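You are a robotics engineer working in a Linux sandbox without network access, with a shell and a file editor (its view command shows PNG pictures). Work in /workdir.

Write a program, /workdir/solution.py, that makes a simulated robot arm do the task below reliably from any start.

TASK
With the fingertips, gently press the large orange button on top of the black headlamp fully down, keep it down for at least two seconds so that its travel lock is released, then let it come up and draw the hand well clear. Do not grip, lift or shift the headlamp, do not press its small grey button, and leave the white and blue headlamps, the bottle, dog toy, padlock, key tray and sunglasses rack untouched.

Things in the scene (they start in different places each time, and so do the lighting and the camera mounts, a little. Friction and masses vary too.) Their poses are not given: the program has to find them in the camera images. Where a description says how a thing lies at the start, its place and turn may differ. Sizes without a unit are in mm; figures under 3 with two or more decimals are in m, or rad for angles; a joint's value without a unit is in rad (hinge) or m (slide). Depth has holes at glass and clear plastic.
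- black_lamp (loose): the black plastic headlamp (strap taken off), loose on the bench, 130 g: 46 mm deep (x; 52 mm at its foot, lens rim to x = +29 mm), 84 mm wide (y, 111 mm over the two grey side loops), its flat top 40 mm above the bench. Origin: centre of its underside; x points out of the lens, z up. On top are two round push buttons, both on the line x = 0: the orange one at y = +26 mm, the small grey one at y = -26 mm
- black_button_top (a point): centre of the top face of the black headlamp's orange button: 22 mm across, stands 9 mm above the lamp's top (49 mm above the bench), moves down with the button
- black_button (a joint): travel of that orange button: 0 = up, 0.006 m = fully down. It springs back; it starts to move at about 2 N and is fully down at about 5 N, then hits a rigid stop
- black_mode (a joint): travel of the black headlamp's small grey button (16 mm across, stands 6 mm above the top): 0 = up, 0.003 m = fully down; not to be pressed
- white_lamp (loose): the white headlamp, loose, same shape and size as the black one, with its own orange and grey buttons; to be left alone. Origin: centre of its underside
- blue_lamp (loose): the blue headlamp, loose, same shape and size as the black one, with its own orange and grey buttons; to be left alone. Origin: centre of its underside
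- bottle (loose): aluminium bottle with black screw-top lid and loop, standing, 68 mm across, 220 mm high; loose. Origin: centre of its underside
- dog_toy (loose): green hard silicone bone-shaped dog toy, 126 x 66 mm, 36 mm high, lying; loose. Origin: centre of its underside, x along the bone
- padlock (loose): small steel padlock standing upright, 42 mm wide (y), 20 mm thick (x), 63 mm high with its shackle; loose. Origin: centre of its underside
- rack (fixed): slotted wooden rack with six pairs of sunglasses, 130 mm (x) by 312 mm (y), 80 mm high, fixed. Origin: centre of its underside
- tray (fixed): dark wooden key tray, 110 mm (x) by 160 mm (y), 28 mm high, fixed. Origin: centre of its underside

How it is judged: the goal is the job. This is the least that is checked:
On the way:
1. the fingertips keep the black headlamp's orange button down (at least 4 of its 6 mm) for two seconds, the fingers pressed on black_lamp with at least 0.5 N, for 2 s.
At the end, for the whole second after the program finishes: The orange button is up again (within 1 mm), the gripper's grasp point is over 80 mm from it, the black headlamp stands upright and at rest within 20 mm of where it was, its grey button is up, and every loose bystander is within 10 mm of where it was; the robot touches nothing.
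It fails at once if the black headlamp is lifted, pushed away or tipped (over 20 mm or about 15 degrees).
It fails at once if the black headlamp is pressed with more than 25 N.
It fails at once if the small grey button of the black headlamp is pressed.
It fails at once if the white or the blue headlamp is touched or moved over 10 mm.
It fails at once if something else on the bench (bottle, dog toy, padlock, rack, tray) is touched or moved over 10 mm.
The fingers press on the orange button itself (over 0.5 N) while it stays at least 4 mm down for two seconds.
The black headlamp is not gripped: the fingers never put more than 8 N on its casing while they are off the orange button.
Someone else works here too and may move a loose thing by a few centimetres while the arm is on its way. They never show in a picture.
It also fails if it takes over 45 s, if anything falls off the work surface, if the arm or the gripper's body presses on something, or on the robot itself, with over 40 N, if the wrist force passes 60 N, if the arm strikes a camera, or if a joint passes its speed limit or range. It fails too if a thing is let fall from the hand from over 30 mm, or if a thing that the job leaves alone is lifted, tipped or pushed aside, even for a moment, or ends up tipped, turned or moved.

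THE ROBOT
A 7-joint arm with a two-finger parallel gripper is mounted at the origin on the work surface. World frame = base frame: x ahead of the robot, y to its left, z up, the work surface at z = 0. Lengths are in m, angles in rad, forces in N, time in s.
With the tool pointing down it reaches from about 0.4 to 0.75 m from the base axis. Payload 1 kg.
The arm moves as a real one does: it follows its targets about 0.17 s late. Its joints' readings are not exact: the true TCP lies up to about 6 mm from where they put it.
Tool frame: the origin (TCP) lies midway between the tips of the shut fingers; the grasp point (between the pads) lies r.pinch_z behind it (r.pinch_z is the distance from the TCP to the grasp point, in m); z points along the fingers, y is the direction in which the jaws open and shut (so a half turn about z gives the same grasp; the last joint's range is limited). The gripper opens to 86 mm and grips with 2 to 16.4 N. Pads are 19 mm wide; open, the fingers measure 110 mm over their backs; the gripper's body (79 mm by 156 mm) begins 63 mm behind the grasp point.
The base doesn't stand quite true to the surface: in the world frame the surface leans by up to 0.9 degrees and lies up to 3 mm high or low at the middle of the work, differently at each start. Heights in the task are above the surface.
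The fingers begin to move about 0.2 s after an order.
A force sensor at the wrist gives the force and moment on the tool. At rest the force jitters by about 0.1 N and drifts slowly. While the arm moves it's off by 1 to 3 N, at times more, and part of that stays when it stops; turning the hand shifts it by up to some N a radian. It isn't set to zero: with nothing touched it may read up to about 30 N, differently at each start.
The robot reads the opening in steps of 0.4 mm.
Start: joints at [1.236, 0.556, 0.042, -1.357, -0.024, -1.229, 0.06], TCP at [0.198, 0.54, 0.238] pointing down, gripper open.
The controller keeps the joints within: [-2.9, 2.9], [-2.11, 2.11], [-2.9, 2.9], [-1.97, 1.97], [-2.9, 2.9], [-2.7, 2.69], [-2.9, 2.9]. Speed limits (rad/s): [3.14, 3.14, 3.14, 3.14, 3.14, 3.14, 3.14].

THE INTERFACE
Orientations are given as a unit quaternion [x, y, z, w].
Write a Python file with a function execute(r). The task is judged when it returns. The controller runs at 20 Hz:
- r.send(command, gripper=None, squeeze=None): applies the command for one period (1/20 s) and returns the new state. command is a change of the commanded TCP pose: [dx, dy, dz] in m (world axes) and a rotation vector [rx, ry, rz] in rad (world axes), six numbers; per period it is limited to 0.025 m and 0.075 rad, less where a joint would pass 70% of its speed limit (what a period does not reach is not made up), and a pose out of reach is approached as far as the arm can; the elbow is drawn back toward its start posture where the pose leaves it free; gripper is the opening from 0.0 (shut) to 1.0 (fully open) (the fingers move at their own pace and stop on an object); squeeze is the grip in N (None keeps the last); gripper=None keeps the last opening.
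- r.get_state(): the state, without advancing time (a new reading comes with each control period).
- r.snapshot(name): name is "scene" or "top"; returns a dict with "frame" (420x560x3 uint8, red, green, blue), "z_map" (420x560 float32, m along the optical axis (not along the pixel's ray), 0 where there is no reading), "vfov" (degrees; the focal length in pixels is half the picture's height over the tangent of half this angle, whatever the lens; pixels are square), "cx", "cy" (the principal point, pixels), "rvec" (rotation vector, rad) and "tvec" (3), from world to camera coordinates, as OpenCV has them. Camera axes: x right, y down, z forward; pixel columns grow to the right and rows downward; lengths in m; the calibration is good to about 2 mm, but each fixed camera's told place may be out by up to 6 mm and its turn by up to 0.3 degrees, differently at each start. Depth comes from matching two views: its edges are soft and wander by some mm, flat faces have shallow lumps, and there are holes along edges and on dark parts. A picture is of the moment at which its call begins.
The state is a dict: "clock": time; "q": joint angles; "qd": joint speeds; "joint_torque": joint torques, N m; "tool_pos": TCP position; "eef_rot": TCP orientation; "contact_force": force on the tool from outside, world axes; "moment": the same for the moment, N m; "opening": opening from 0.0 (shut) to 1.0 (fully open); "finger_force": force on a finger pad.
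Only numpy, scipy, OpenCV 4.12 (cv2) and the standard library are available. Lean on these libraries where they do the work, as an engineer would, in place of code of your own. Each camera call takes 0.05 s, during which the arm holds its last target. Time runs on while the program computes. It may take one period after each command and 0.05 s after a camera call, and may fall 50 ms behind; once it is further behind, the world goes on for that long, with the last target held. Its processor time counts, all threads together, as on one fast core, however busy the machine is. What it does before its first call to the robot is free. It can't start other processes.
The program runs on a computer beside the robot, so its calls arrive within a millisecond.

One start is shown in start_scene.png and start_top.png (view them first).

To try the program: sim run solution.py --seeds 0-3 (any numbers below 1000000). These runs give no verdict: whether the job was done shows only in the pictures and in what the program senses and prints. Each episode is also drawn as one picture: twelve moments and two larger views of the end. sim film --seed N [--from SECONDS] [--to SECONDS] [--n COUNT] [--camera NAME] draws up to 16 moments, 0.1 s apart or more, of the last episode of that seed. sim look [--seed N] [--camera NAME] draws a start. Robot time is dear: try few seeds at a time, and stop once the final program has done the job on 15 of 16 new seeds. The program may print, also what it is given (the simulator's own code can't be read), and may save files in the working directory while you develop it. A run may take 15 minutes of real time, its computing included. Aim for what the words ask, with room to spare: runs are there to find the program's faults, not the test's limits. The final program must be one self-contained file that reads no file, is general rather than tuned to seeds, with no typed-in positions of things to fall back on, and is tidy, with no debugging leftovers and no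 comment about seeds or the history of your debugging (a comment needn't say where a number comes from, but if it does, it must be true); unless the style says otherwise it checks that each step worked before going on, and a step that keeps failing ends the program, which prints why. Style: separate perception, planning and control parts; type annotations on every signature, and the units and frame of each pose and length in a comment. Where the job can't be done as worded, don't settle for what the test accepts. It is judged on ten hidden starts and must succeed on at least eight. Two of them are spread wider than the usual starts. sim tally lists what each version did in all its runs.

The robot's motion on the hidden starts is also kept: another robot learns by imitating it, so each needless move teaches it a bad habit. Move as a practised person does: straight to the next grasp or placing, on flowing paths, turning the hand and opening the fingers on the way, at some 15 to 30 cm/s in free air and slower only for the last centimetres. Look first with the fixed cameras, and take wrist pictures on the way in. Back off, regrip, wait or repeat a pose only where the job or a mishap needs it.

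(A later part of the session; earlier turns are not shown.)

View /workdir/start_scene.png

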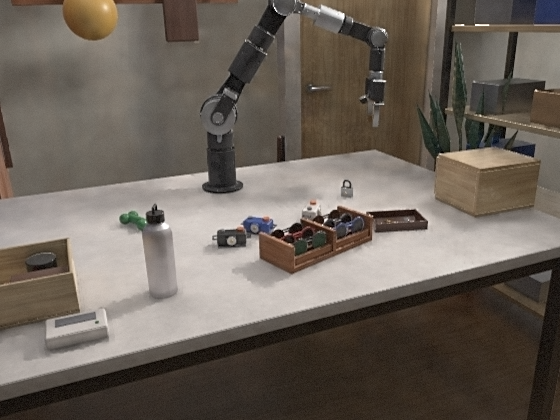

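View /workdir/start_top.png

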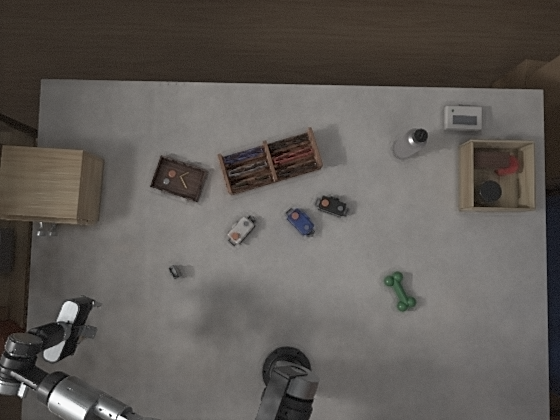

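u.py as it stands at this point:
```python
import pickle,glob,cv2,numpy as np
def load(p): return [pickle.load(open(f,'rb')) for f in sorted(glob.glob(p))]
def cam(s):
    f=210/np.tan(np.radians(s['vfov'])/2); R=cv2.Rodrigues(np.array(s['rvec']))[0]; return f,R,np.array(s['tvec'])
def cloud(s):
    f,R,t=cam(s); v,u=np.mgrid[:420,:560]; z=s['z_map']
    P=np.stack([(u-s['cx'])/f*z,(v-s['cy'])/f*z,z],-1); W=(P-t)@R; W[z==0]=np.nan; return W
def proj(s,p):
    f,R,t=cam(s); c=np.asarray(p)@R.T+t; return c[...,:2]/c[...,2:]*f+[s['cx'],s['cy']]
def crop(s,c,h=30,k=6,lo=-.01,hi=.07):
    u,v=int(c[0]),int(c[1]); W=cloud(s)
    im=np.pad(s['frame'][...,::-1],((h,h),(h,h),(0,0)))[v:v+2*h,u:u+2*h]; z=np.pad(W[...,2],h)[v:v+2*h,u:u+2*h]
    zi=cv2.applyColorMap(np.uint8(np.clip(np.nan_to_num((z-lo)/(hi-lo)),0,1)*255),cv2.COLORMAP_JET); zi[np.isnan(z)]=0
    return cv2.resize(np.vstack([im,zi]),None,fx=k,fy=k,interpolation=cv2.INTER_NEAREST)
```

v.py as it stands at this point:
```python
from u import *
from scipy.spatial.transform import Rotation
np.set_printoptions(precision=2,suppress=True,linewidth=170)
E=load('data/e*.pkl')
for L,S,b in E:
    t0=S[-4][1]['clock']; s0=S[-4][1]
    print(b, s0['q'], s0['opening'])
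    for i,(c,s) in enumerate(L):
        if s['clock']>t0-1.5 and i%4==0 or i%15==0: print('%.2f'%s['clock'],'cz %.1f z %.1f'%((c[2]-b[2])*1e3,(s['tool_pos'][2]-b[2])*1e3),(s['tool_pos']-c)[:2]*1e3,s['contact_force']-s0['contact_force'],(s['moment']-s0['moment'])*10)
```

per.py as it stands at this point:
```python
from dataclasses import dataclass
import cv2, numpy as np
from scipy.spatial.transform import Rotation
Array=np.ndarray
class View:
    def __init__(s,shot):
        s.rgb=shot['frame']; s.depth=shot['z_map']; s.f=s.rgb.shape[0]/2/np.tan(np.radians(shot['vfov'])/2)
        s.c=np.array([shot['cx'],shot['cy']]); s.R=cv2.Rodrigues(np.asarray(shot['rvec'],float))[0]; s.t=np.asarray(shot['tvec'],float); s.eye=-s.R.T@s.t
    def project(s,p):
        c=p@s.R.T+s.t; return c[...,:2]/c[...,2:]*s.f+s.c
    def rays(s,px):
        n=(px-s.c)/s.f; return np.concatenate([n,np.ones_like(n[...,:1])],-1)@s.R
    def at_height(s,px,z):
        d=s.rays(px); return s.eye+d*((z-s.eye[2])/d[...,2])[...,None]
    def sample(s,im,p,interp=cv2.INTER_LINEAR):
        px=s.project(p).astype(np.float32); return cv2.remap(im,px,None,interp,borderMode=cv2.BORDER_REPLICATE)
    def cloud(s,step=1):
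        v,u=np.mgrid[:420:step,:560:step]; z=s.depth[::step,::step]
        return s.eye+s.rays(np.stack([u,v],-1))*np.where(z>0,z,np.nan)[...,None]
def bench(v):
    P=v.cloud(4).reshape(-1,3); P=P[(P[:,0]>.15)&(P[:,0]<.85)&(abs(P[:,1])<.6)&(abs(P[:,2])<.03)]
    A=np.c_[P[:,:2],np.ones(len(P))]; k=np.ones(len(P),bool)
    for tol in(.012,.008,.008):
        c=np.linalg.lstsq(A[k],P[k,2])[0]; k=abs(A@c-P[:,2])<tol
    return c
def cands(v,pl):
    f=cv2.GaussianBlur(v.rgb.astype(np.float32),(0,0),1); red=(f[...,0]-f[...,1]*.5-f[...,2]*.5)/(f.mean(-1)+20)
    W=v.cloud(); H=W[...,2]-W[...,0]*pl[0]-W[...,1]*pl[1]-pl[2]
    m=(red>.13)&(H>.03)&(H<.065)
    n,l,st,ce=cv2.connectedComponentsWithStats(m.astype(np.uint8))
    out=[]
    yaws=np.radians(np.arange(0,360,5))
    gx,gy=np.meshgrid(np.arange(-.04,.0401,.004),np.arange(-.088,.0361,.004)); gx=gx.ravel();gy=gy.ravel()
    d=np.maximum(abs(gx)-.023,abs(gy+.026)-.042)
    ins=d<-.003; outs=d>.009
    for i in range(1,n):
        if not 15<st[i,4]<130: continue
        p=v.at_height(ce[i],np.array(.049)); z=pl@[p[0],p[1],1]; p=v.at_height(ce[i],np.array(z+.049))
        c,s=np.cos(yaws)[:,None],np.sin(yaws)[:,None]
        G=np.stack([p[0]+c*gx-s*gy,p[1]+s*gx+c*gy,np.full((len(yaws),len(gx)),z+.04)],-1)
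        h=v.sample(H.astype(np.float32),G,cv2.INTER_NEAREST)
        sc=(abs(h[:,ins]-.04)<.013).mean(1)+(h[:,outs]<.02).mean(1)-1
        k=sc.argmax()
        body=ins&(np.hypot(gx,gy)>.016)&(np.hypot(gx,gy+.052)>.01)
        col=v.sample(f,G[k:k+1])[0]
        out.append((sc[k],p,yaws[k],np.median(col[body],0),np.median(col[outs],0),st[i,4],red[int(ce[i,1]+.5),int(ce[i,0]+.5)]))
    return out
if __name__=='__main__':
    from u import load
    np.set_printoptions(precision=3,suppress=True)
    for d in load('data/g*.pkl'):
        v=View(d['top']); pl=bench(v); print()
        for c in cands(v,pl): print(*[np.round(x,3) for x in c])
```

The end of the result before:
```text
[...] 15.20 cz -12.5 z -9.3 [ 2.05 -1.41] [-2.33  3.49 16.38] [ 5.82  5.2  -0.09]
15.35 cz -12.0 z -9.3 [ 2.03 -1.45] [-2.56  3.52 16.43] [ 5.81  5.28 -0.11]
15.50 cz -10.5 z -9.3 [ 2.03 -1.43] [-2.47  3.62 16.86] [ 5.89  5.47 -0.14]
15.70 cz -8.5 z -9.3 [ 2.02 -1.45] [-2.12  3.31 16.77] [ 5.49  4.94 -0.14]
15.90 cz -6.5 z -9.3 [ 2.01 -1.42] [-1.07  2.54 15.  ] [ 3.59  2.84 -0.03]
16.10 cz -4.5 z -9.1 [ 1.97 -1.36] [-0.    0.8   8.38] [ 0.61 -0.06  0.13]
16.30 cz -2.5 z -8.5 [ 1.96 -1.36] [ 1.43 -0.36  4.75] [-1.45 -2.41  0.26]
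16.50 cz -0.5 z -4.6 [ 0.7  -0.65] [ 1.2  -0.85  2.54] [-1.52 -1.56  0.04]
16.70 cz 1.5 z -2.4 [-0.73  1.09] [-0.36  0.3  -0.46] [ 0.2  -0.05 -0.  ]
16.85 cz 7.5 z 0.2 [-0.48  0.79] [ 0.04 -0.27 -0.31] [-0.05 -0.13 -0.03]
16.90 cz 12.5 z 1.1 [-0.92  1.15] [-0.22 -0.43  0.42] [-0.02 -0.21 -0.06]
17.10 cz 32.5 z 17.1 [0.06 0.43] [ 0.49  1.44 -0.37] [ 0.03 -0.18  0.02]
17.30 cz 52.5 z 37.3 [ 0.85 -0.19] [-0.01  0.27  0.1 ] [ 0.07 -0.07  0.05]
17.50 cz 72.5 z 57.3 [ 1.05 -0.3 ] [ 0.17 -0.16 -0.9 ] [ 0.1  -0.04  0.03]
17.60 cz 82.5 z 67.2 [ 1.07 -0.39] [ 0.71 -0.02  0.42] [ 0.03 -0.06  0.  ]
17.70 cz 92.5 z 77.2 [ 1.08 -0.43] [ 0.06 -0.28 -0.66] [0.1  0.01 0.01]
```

```bash
cd /workdir; cat > v.py <<'E'
from u import *
from per import *
np.set_printoptions(precision=4,suppress=True,linewidth=170)
E=load('data/e*.pkl')
rows=[]
for L,S,b in E:
    T=[x for x in S if x[0]=='top']; hs=[]; row=[]
    for i,(n,s,sh) in enumerate(T):
        v=View(sh); pl=bench(v); R=Rotation.from_quat(s['eef_rot']); P=R.inv().apply(v.cloud().reshape(-1,3)-s['tool_pos'])
        m=(abs(P[:,0])<.012)&(abs(P[:,1]-.062)<.012)&(P[:,2]<-.11)&(P[:,2]>-.18); hs.append(np.median(P[m,2]))
        gy,gx=np.meshgrid(np.arange(-.11,.11,.001),np.arange(.05,-.05,-.001))
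        G=s['tool_pos']+np.stack([gx,gy,0*gx-.145],-1)@R.as_matrix().T
        im=v.sample(v.rgb,G,cv2.INTER_CUBIC)[...,::-1].copy(); im[50,::4]=(0,0,255); im[::4,110]=(0,0,255);im[::4,190]=(0,0,255);im[::4,30]=(0,0,255); row.append(im)
    print(np.array(hs),pl@[b[0],b[1],1])
    rows.append(np.vstack([row[int(k)] for k in np.linspace(0,len(row)-1,8)]))
cv2.imwrite('b.png',cv2.resize(np.hstack(rows),None,fx=2,fy=2))
E
python v.py
```

View /workdir/b.png

```text
[-0.1574 -0.157  -0.1621 -0.161  -0.1626 -0.1584 -0.1638 -0.1564 -0.1564 -0.1558 -0.1589 -0.1569 -0.158 ] -0.0026411441829501687
[-0.1709 -0.1707 -0.1711 -0.1695 -0.1685 -0.1704 -0.1707 -0.1697 -0.1711 -0.1661 -0.168  -0.1687] 0.011084587267259655
[-0.1615 -0.1611 -0.16   -0.1591 -0.1618 -0.1621 -0.1628 -0.1623 -0.1602 -0.1624 -0.1644 -0.1621 -0.163  -0.1627 -0.1634 -0.1631] -0.00554564640986156
[-0.1667 -0.1679 -0.1674 -0.1691 -0.1668 -0.1674 -0.1668 -0.1685 -0.1657 -0.1667 -0.1676 -0.1659 -0.167  -0.1642 -0.1653 -0.1638 -0.1644 -0.1642 -0.1644] -0.00017352887680654357
```

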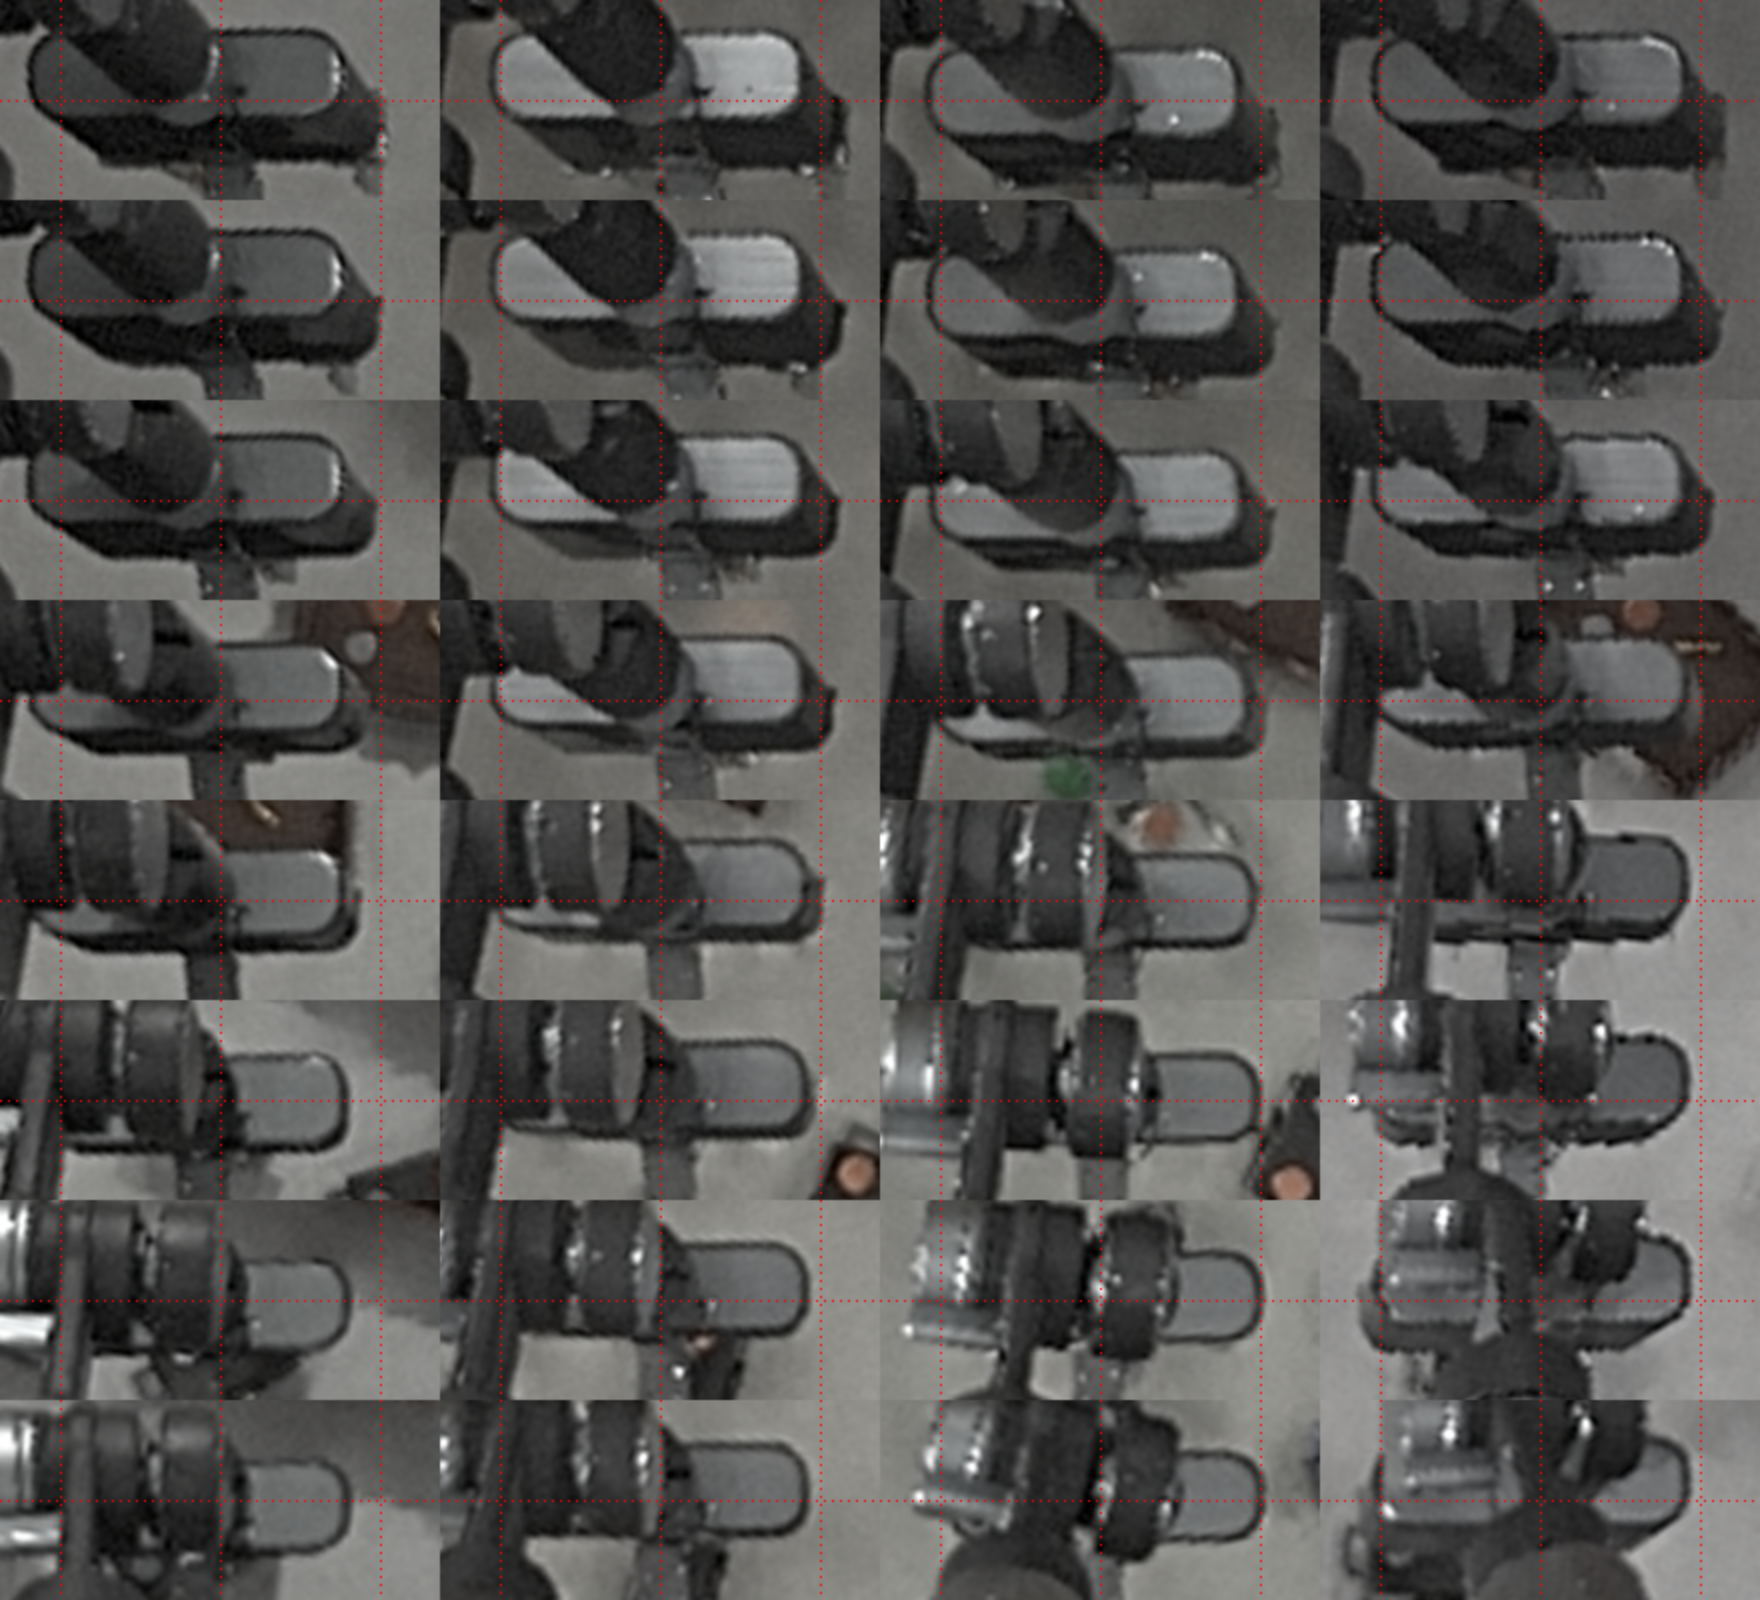

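```bash
cd /workdir; cat > v.py <<'E'
from u import *
from per import *
from scipy.ndimage import map_coordinates
from scipy.optimize import minimize
np.set_printoptions(precision=1,suppress=True,linewidth=170)
E=load('data/e*.pkl'); G0=load('data/g*.pkl')
def outline(L,W,r,y0=45):
    a=np.linspace(0,np.pi/2,8); P=np.c_[W-r+r*np.cos(a),L-r+r*np.sin(a)]; N=np.c_[np.cos(a),np.sin(a)]
    ys=np.linspace(y0,L-r,4)[:-1]; P=np.r_[np.c_[0*ys+W,ys],P,[[(W-r)/2,L]]]; N=np.r_[[[1,0]]*3,N,[[0,1]]]
    return np.r_[P,P*[-1,1]],np.r_[N,N*[-1,1]]
def patch(s,sh):
    v=View(sh); R=Rotation.from_quat(s['eef_rot']); P=R.inv().apply(v.cloud().reshape(-1,3)-s['tool_pos'])
    m=(abs(P[:,0])<.012)&(abs(P[:,1]-.058)<.012)&(P[:,2]<-.14)&(P[:,2]>-.185); h=np.median(P[m,2])
    gx,gy=np.mgrid[-60:61,-120:121]*1e-3
    G=s['tool_pos']+np.stack([gx,gy,0*gx+h],-1)@R.as_matrix().T
    return np.log(v.sample(v.rgb.mean(-1).astype(np.float32),G,cv2.INTER_CUBIC).clip(0)+10),h,R
def score(im,P,N,d):
    f=lambda Q:map_coordinates(im,[Q[...,0]+60,Q[...,1]+120],order=1)
    Q=P+np.asarray(d)[...,None,:]
    return np.tanh((f(Q-2*N)-f(Q+2*N))/.5).mean(-1)
D=np.stack(np.mgrid[-22:22.1:.5,-22:22.1:.5],-1).reshape(-1,2)
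def fit(im,P,N):
    sc=score(im,P,N,D); k=sc.argmax(); return D[k],sc[k]
ims=[];P,N=outline(75,21,17)
for L,S,b in E:
    print()
    for n,s,sh in S:
        if n!='top':continue
        im,h,R=patch(s,sh); d,sc=fit(im,P,N); ims.append((im,d)); print(s['tool_pos']*1e3,d,'%.2f'%sc,'world',R.apply([*d,h*1e3+162]))
for W in(20,20.5,21,21.5,22):
    print(W,[round(float(np.mean([-minimize(lambda d:-score(im,*outline(75,W,r),d),d,method='Nelder-Mead',options=dict(xatol=.1)).fun for im,d in ims[::2]])),3) for r in(12,14,16,17,18,19,20)])
for g in G0:
    im,h,R=patch(g['s'],g['top']); print(fit(im,P,N),fit(im,P*[1,-1],N*[1,-1]),h)
E
python v.py
```

```text

[196.7 540.3 238.2] [  5.5 -11. ] 0.71 world [-8.4  8.9  0.7]
[199.8 540.  238.4] [  5.5 -11. ] 0.73 world [-8.4  9.   0.9]
[230.3 525.2 235.1] [  5. -11.] 0.69 world [-8.1  9.   1.7]
[275.6 498.1 222.2] [  4.5 -11.5] 0.69 world [-7.9  9.5  0.5]
[333.2 455.7 208.2] [  3.5 -12.5] 0.77 world [-8.  10.2  1.4]
[393.1 397.3 192. ] [  3.  -13.5] 0.87 world [-7.5 11.6 -0.5]
[446.2 326.8 174.7] [  2.  -13.5] 0.89 world [-6.4 12.1  2.2]
[486.5 250.3 157.6] [  0.5 -14.5] 0.69 world [-6.2 13.1 -4.2]
[512.  176.  142.1] [ -2.  -14.5] 0.77 world [-6.6 13.  -2.2]
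[524.5 115.  129.5] [ -3. -15.] 0.82 world [-6.2 14.  -3.4]
[528.8  72.5 121.2] [ -3. -15.] 0.76 world [-5.  14.4 -2.1]
[529.2  53.2  75.2] [ -3.  -15.5] 0.79 world [-4.5 15.1 -2.9]
[531.3  53.1  42.7] [ -3.  -15.5] 0.72 world [-4.5 15.1 -3.1]

[196.4 539.3 231.6] [1.5 2. ] 0.95 world [2.5 0.8 9. ]
[201.4 538.7 236.1] [1.5 2. ] 0.94 world [2.4 0.6 8.5]
[233.7 519.9 230.9] [2.  1.5] 0.95 world [2.1 1.1 9.2]
[283.2 486.1 220.7] [2.5 1. ] 0.93 world [2.  1.6 7.6]
[341.2 434.5 204.7] [3.5 0. ] 0.88 world [2.1 2.7 7. ]
[395.9 368.9 186.9] [ 3.5 -1. ] 0.82 world [1.8 3.1 8.9]
[438.6 297.4 169.9] [ 3.5 -1.5] 0.78 world [1.9 3.2 9.4]
[465.8 230.9 154.9] [ 4. -3.] 0.80 world [2.1 4.4 8.2]
[479.6 180.6 143.8] [ 4. -4.] 0.67 world [2.2 5.1 9.7]
[484.9 152.1 138. ] [ 4.5 -5. ] 0.61 world [2.7 6.1 4.8]
[485.2 149.   96. ] [ 4.5 -5. ] 0.52 world [2.8 6.1 7.2]
[485.7 149.2  47.2] [ 4.5 -5. ] 0.54 world [2.8 6.1 7.1]

[196.2 536.7 235.5] [-2.5 -3. ] 0.92 world [-3.7 -1.3 -0.2]
[199.8 538.  237.4] [-2.5 -3. ] 0.90 world [-3.7 -1.3 -0.5]
[223.6 524.8 234.1] [-2.5 -3. ] 0.91 world [-3.7 -1.1 -1.5]
[260.9 499.2 227.3] [-2. -3.] 0.91 world [-3.6 -0.4 -2. ]
[308.6 459.3 217.8] [-3. -2.] 0.90 world [-3.3 -1.4  0.9]
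[359.5 404.1 206.1] [-3.  -1.5] 0.89 world [-3.1 -1.2  0.5]
[406.2 335.4 192.8] [-2.  -1.5] 0.86 world [-2.5 -0.1  0.5]
[442.1 258.  178.5] [-1.5 -1. ] 0.86 world [-1.8  0.1  1.1]
[464.  177.5 164.8] [-1. -1.] 0.70 world [-1.3  0.6 -1. ]
[472.  100.1 152.7] [ 1. -2.] 0.38 world [0.6 2.2 1.4]
[467.9  32.6 139.4] [ 8. 18.] 0.32 world [  9.1 -17.5   3.1]
[457.6 -20.6 128.9] [ 2.  -0.5] 0.77 world [2.  0.4 1.1]
[446.5 -57.7 121.6] [ 2.  -1.5] 0.47 world [2.2 1.2 1. ]
[438.7 -78.3 117.4] [ 2.5 -2. ] 0.37 world [2.8 1.5 1.5]
[436.5 -83.6  76.4] [ 2.5 -1.5] 0.40 world [2.7 1.  2. ]
[436.7 -83.6  39.6] [ 2.5 -1.5] 0.35 world [2.7 1.  2.1]

[197.  540.2 238.2] [2.  1.5] 0.91 world [2.1 1.4 4.7]
[198.  539.9 238.3] [1.  1.5] 0.89 world [1.8 0.4 5.9]
[221.7 531.9 239. ] [2. 1.] 0.93 world [1.6 1.5 5.3]
[255.5 517.3 231.7] [1.5 1. ] 0.92 world [1.5 0.9 7. ]
[303.  492.6 225.4] [2.5 0. ] 0.94 world [1.3 2.1 5.3]
[359.8 455.3 217.7] [ 3. -1.] 0.93 world [1.1 3.  5.5]
[420.5 403.1 208.6] [ 4.  -1.5] 0.90 world [1.8 3.9 5.1]
[478.8 336.5 198.5] [ 5.  -2.5] 0.85 world [2.6 4.9 6.6]
[529.5 255.5 187.8] [ 5. -4.] 0.70 world [2.8 5.8 4.2]
[567.2 163.8 176.4] [ 5.5 -6. ] 0.60 world [3.6 7.3 5.2]
[589.4  67.2 165.4] [ 5. -7.] 0.65 world [4.2 7.5 5.9]
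[595.4 -28.1 154.9] [ 5.  -8.5] 0.70 world [5.4 8.3 3.9]
[ 587.4 -116.1  145.4] [ 4.5 -9.5] 0.68 world [6.3 8.5 5.2]
[ 569.1 -194.3  137.4] [ 5.  -9.5] 0.56 world [7.8 7.4 2.9]
[ 544.6 -257.1  130.2] [  5.  -10.5] 0.52 world [9.  7.4 4.4]
[ 522.7 -300.7  124. ] [  5. -10.] 0.70 world [9.3 6.2 3.1]
[ 506.3 -329.   120.4] [  4.5 -11. ] 0.65 world [9.8 6.8 4. ]
[ 497.6 -341.6   76.5] [  4.5 -10.5] 0.64 world [9.7 6.1 2.9]
[ 499.1 -342.9   39. ] [  4. -11.] 0.66 world [9.5 6.8 3.2]
20 [0.803, 0.831, 0.842, 0.842, 0.839, 0.832, 0.821]
20.5 [0.737, 0.777, 0.801, 0.805, 0.806, 0.803, 0.796]
21 [0.652, 0.696, 0.732, 0.742, 0.746, 0.748, 0.745]
21.5 [0.574, 0.614, 0.652, 0.666, 0.675, 0.681, 0.683]
22 [0.527, 0.554, 0.588, 0.602, 0.609, 0.615, 0.622]
(array([-2.5, -3. ]), np.float32(0.9158828)) (array([-3.5, -2. ]), np.float32(0.8122073)) -0.16173898108019308
(array([  5.5, -11. ]), np.float32(0.7107546)) (array([  6.5, -10. ]), np.float32(0.59251076)) -0.16263026118435517
(array([2. , 1.5]), np.float32(0.9083589)) (array([2., 3.]), np.float32(0.72956675)) -0.16673470432415616
(array([1.5, 2. ]), np.float32(0.95414704)) (array([2., 5.]), np.float32(0.7999616)) -0.17098565850083686
(array([-1. , -1.5]), np.float32(0.8212982)) (array([0.5, 0.5]), np.float32(0.6255351)) -0.1646407201312266
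(array([-5.5, -7.5]), np.float32(0.6980588)) (array([-7. , -2.5]), np.float32(0.79760283)) -0.16658882252766583
(array([-1.5, -5. ]), np.float32(0.8796385)) (array([-0.5, -2.5]), np.float32(0.6415178)) -0.16309456915838882
(array([-3. , -7.5]), np.float32(0.9628267)) (array([-4., -5.]), np.float32(0.8564651)) -0.15869494838096507
```

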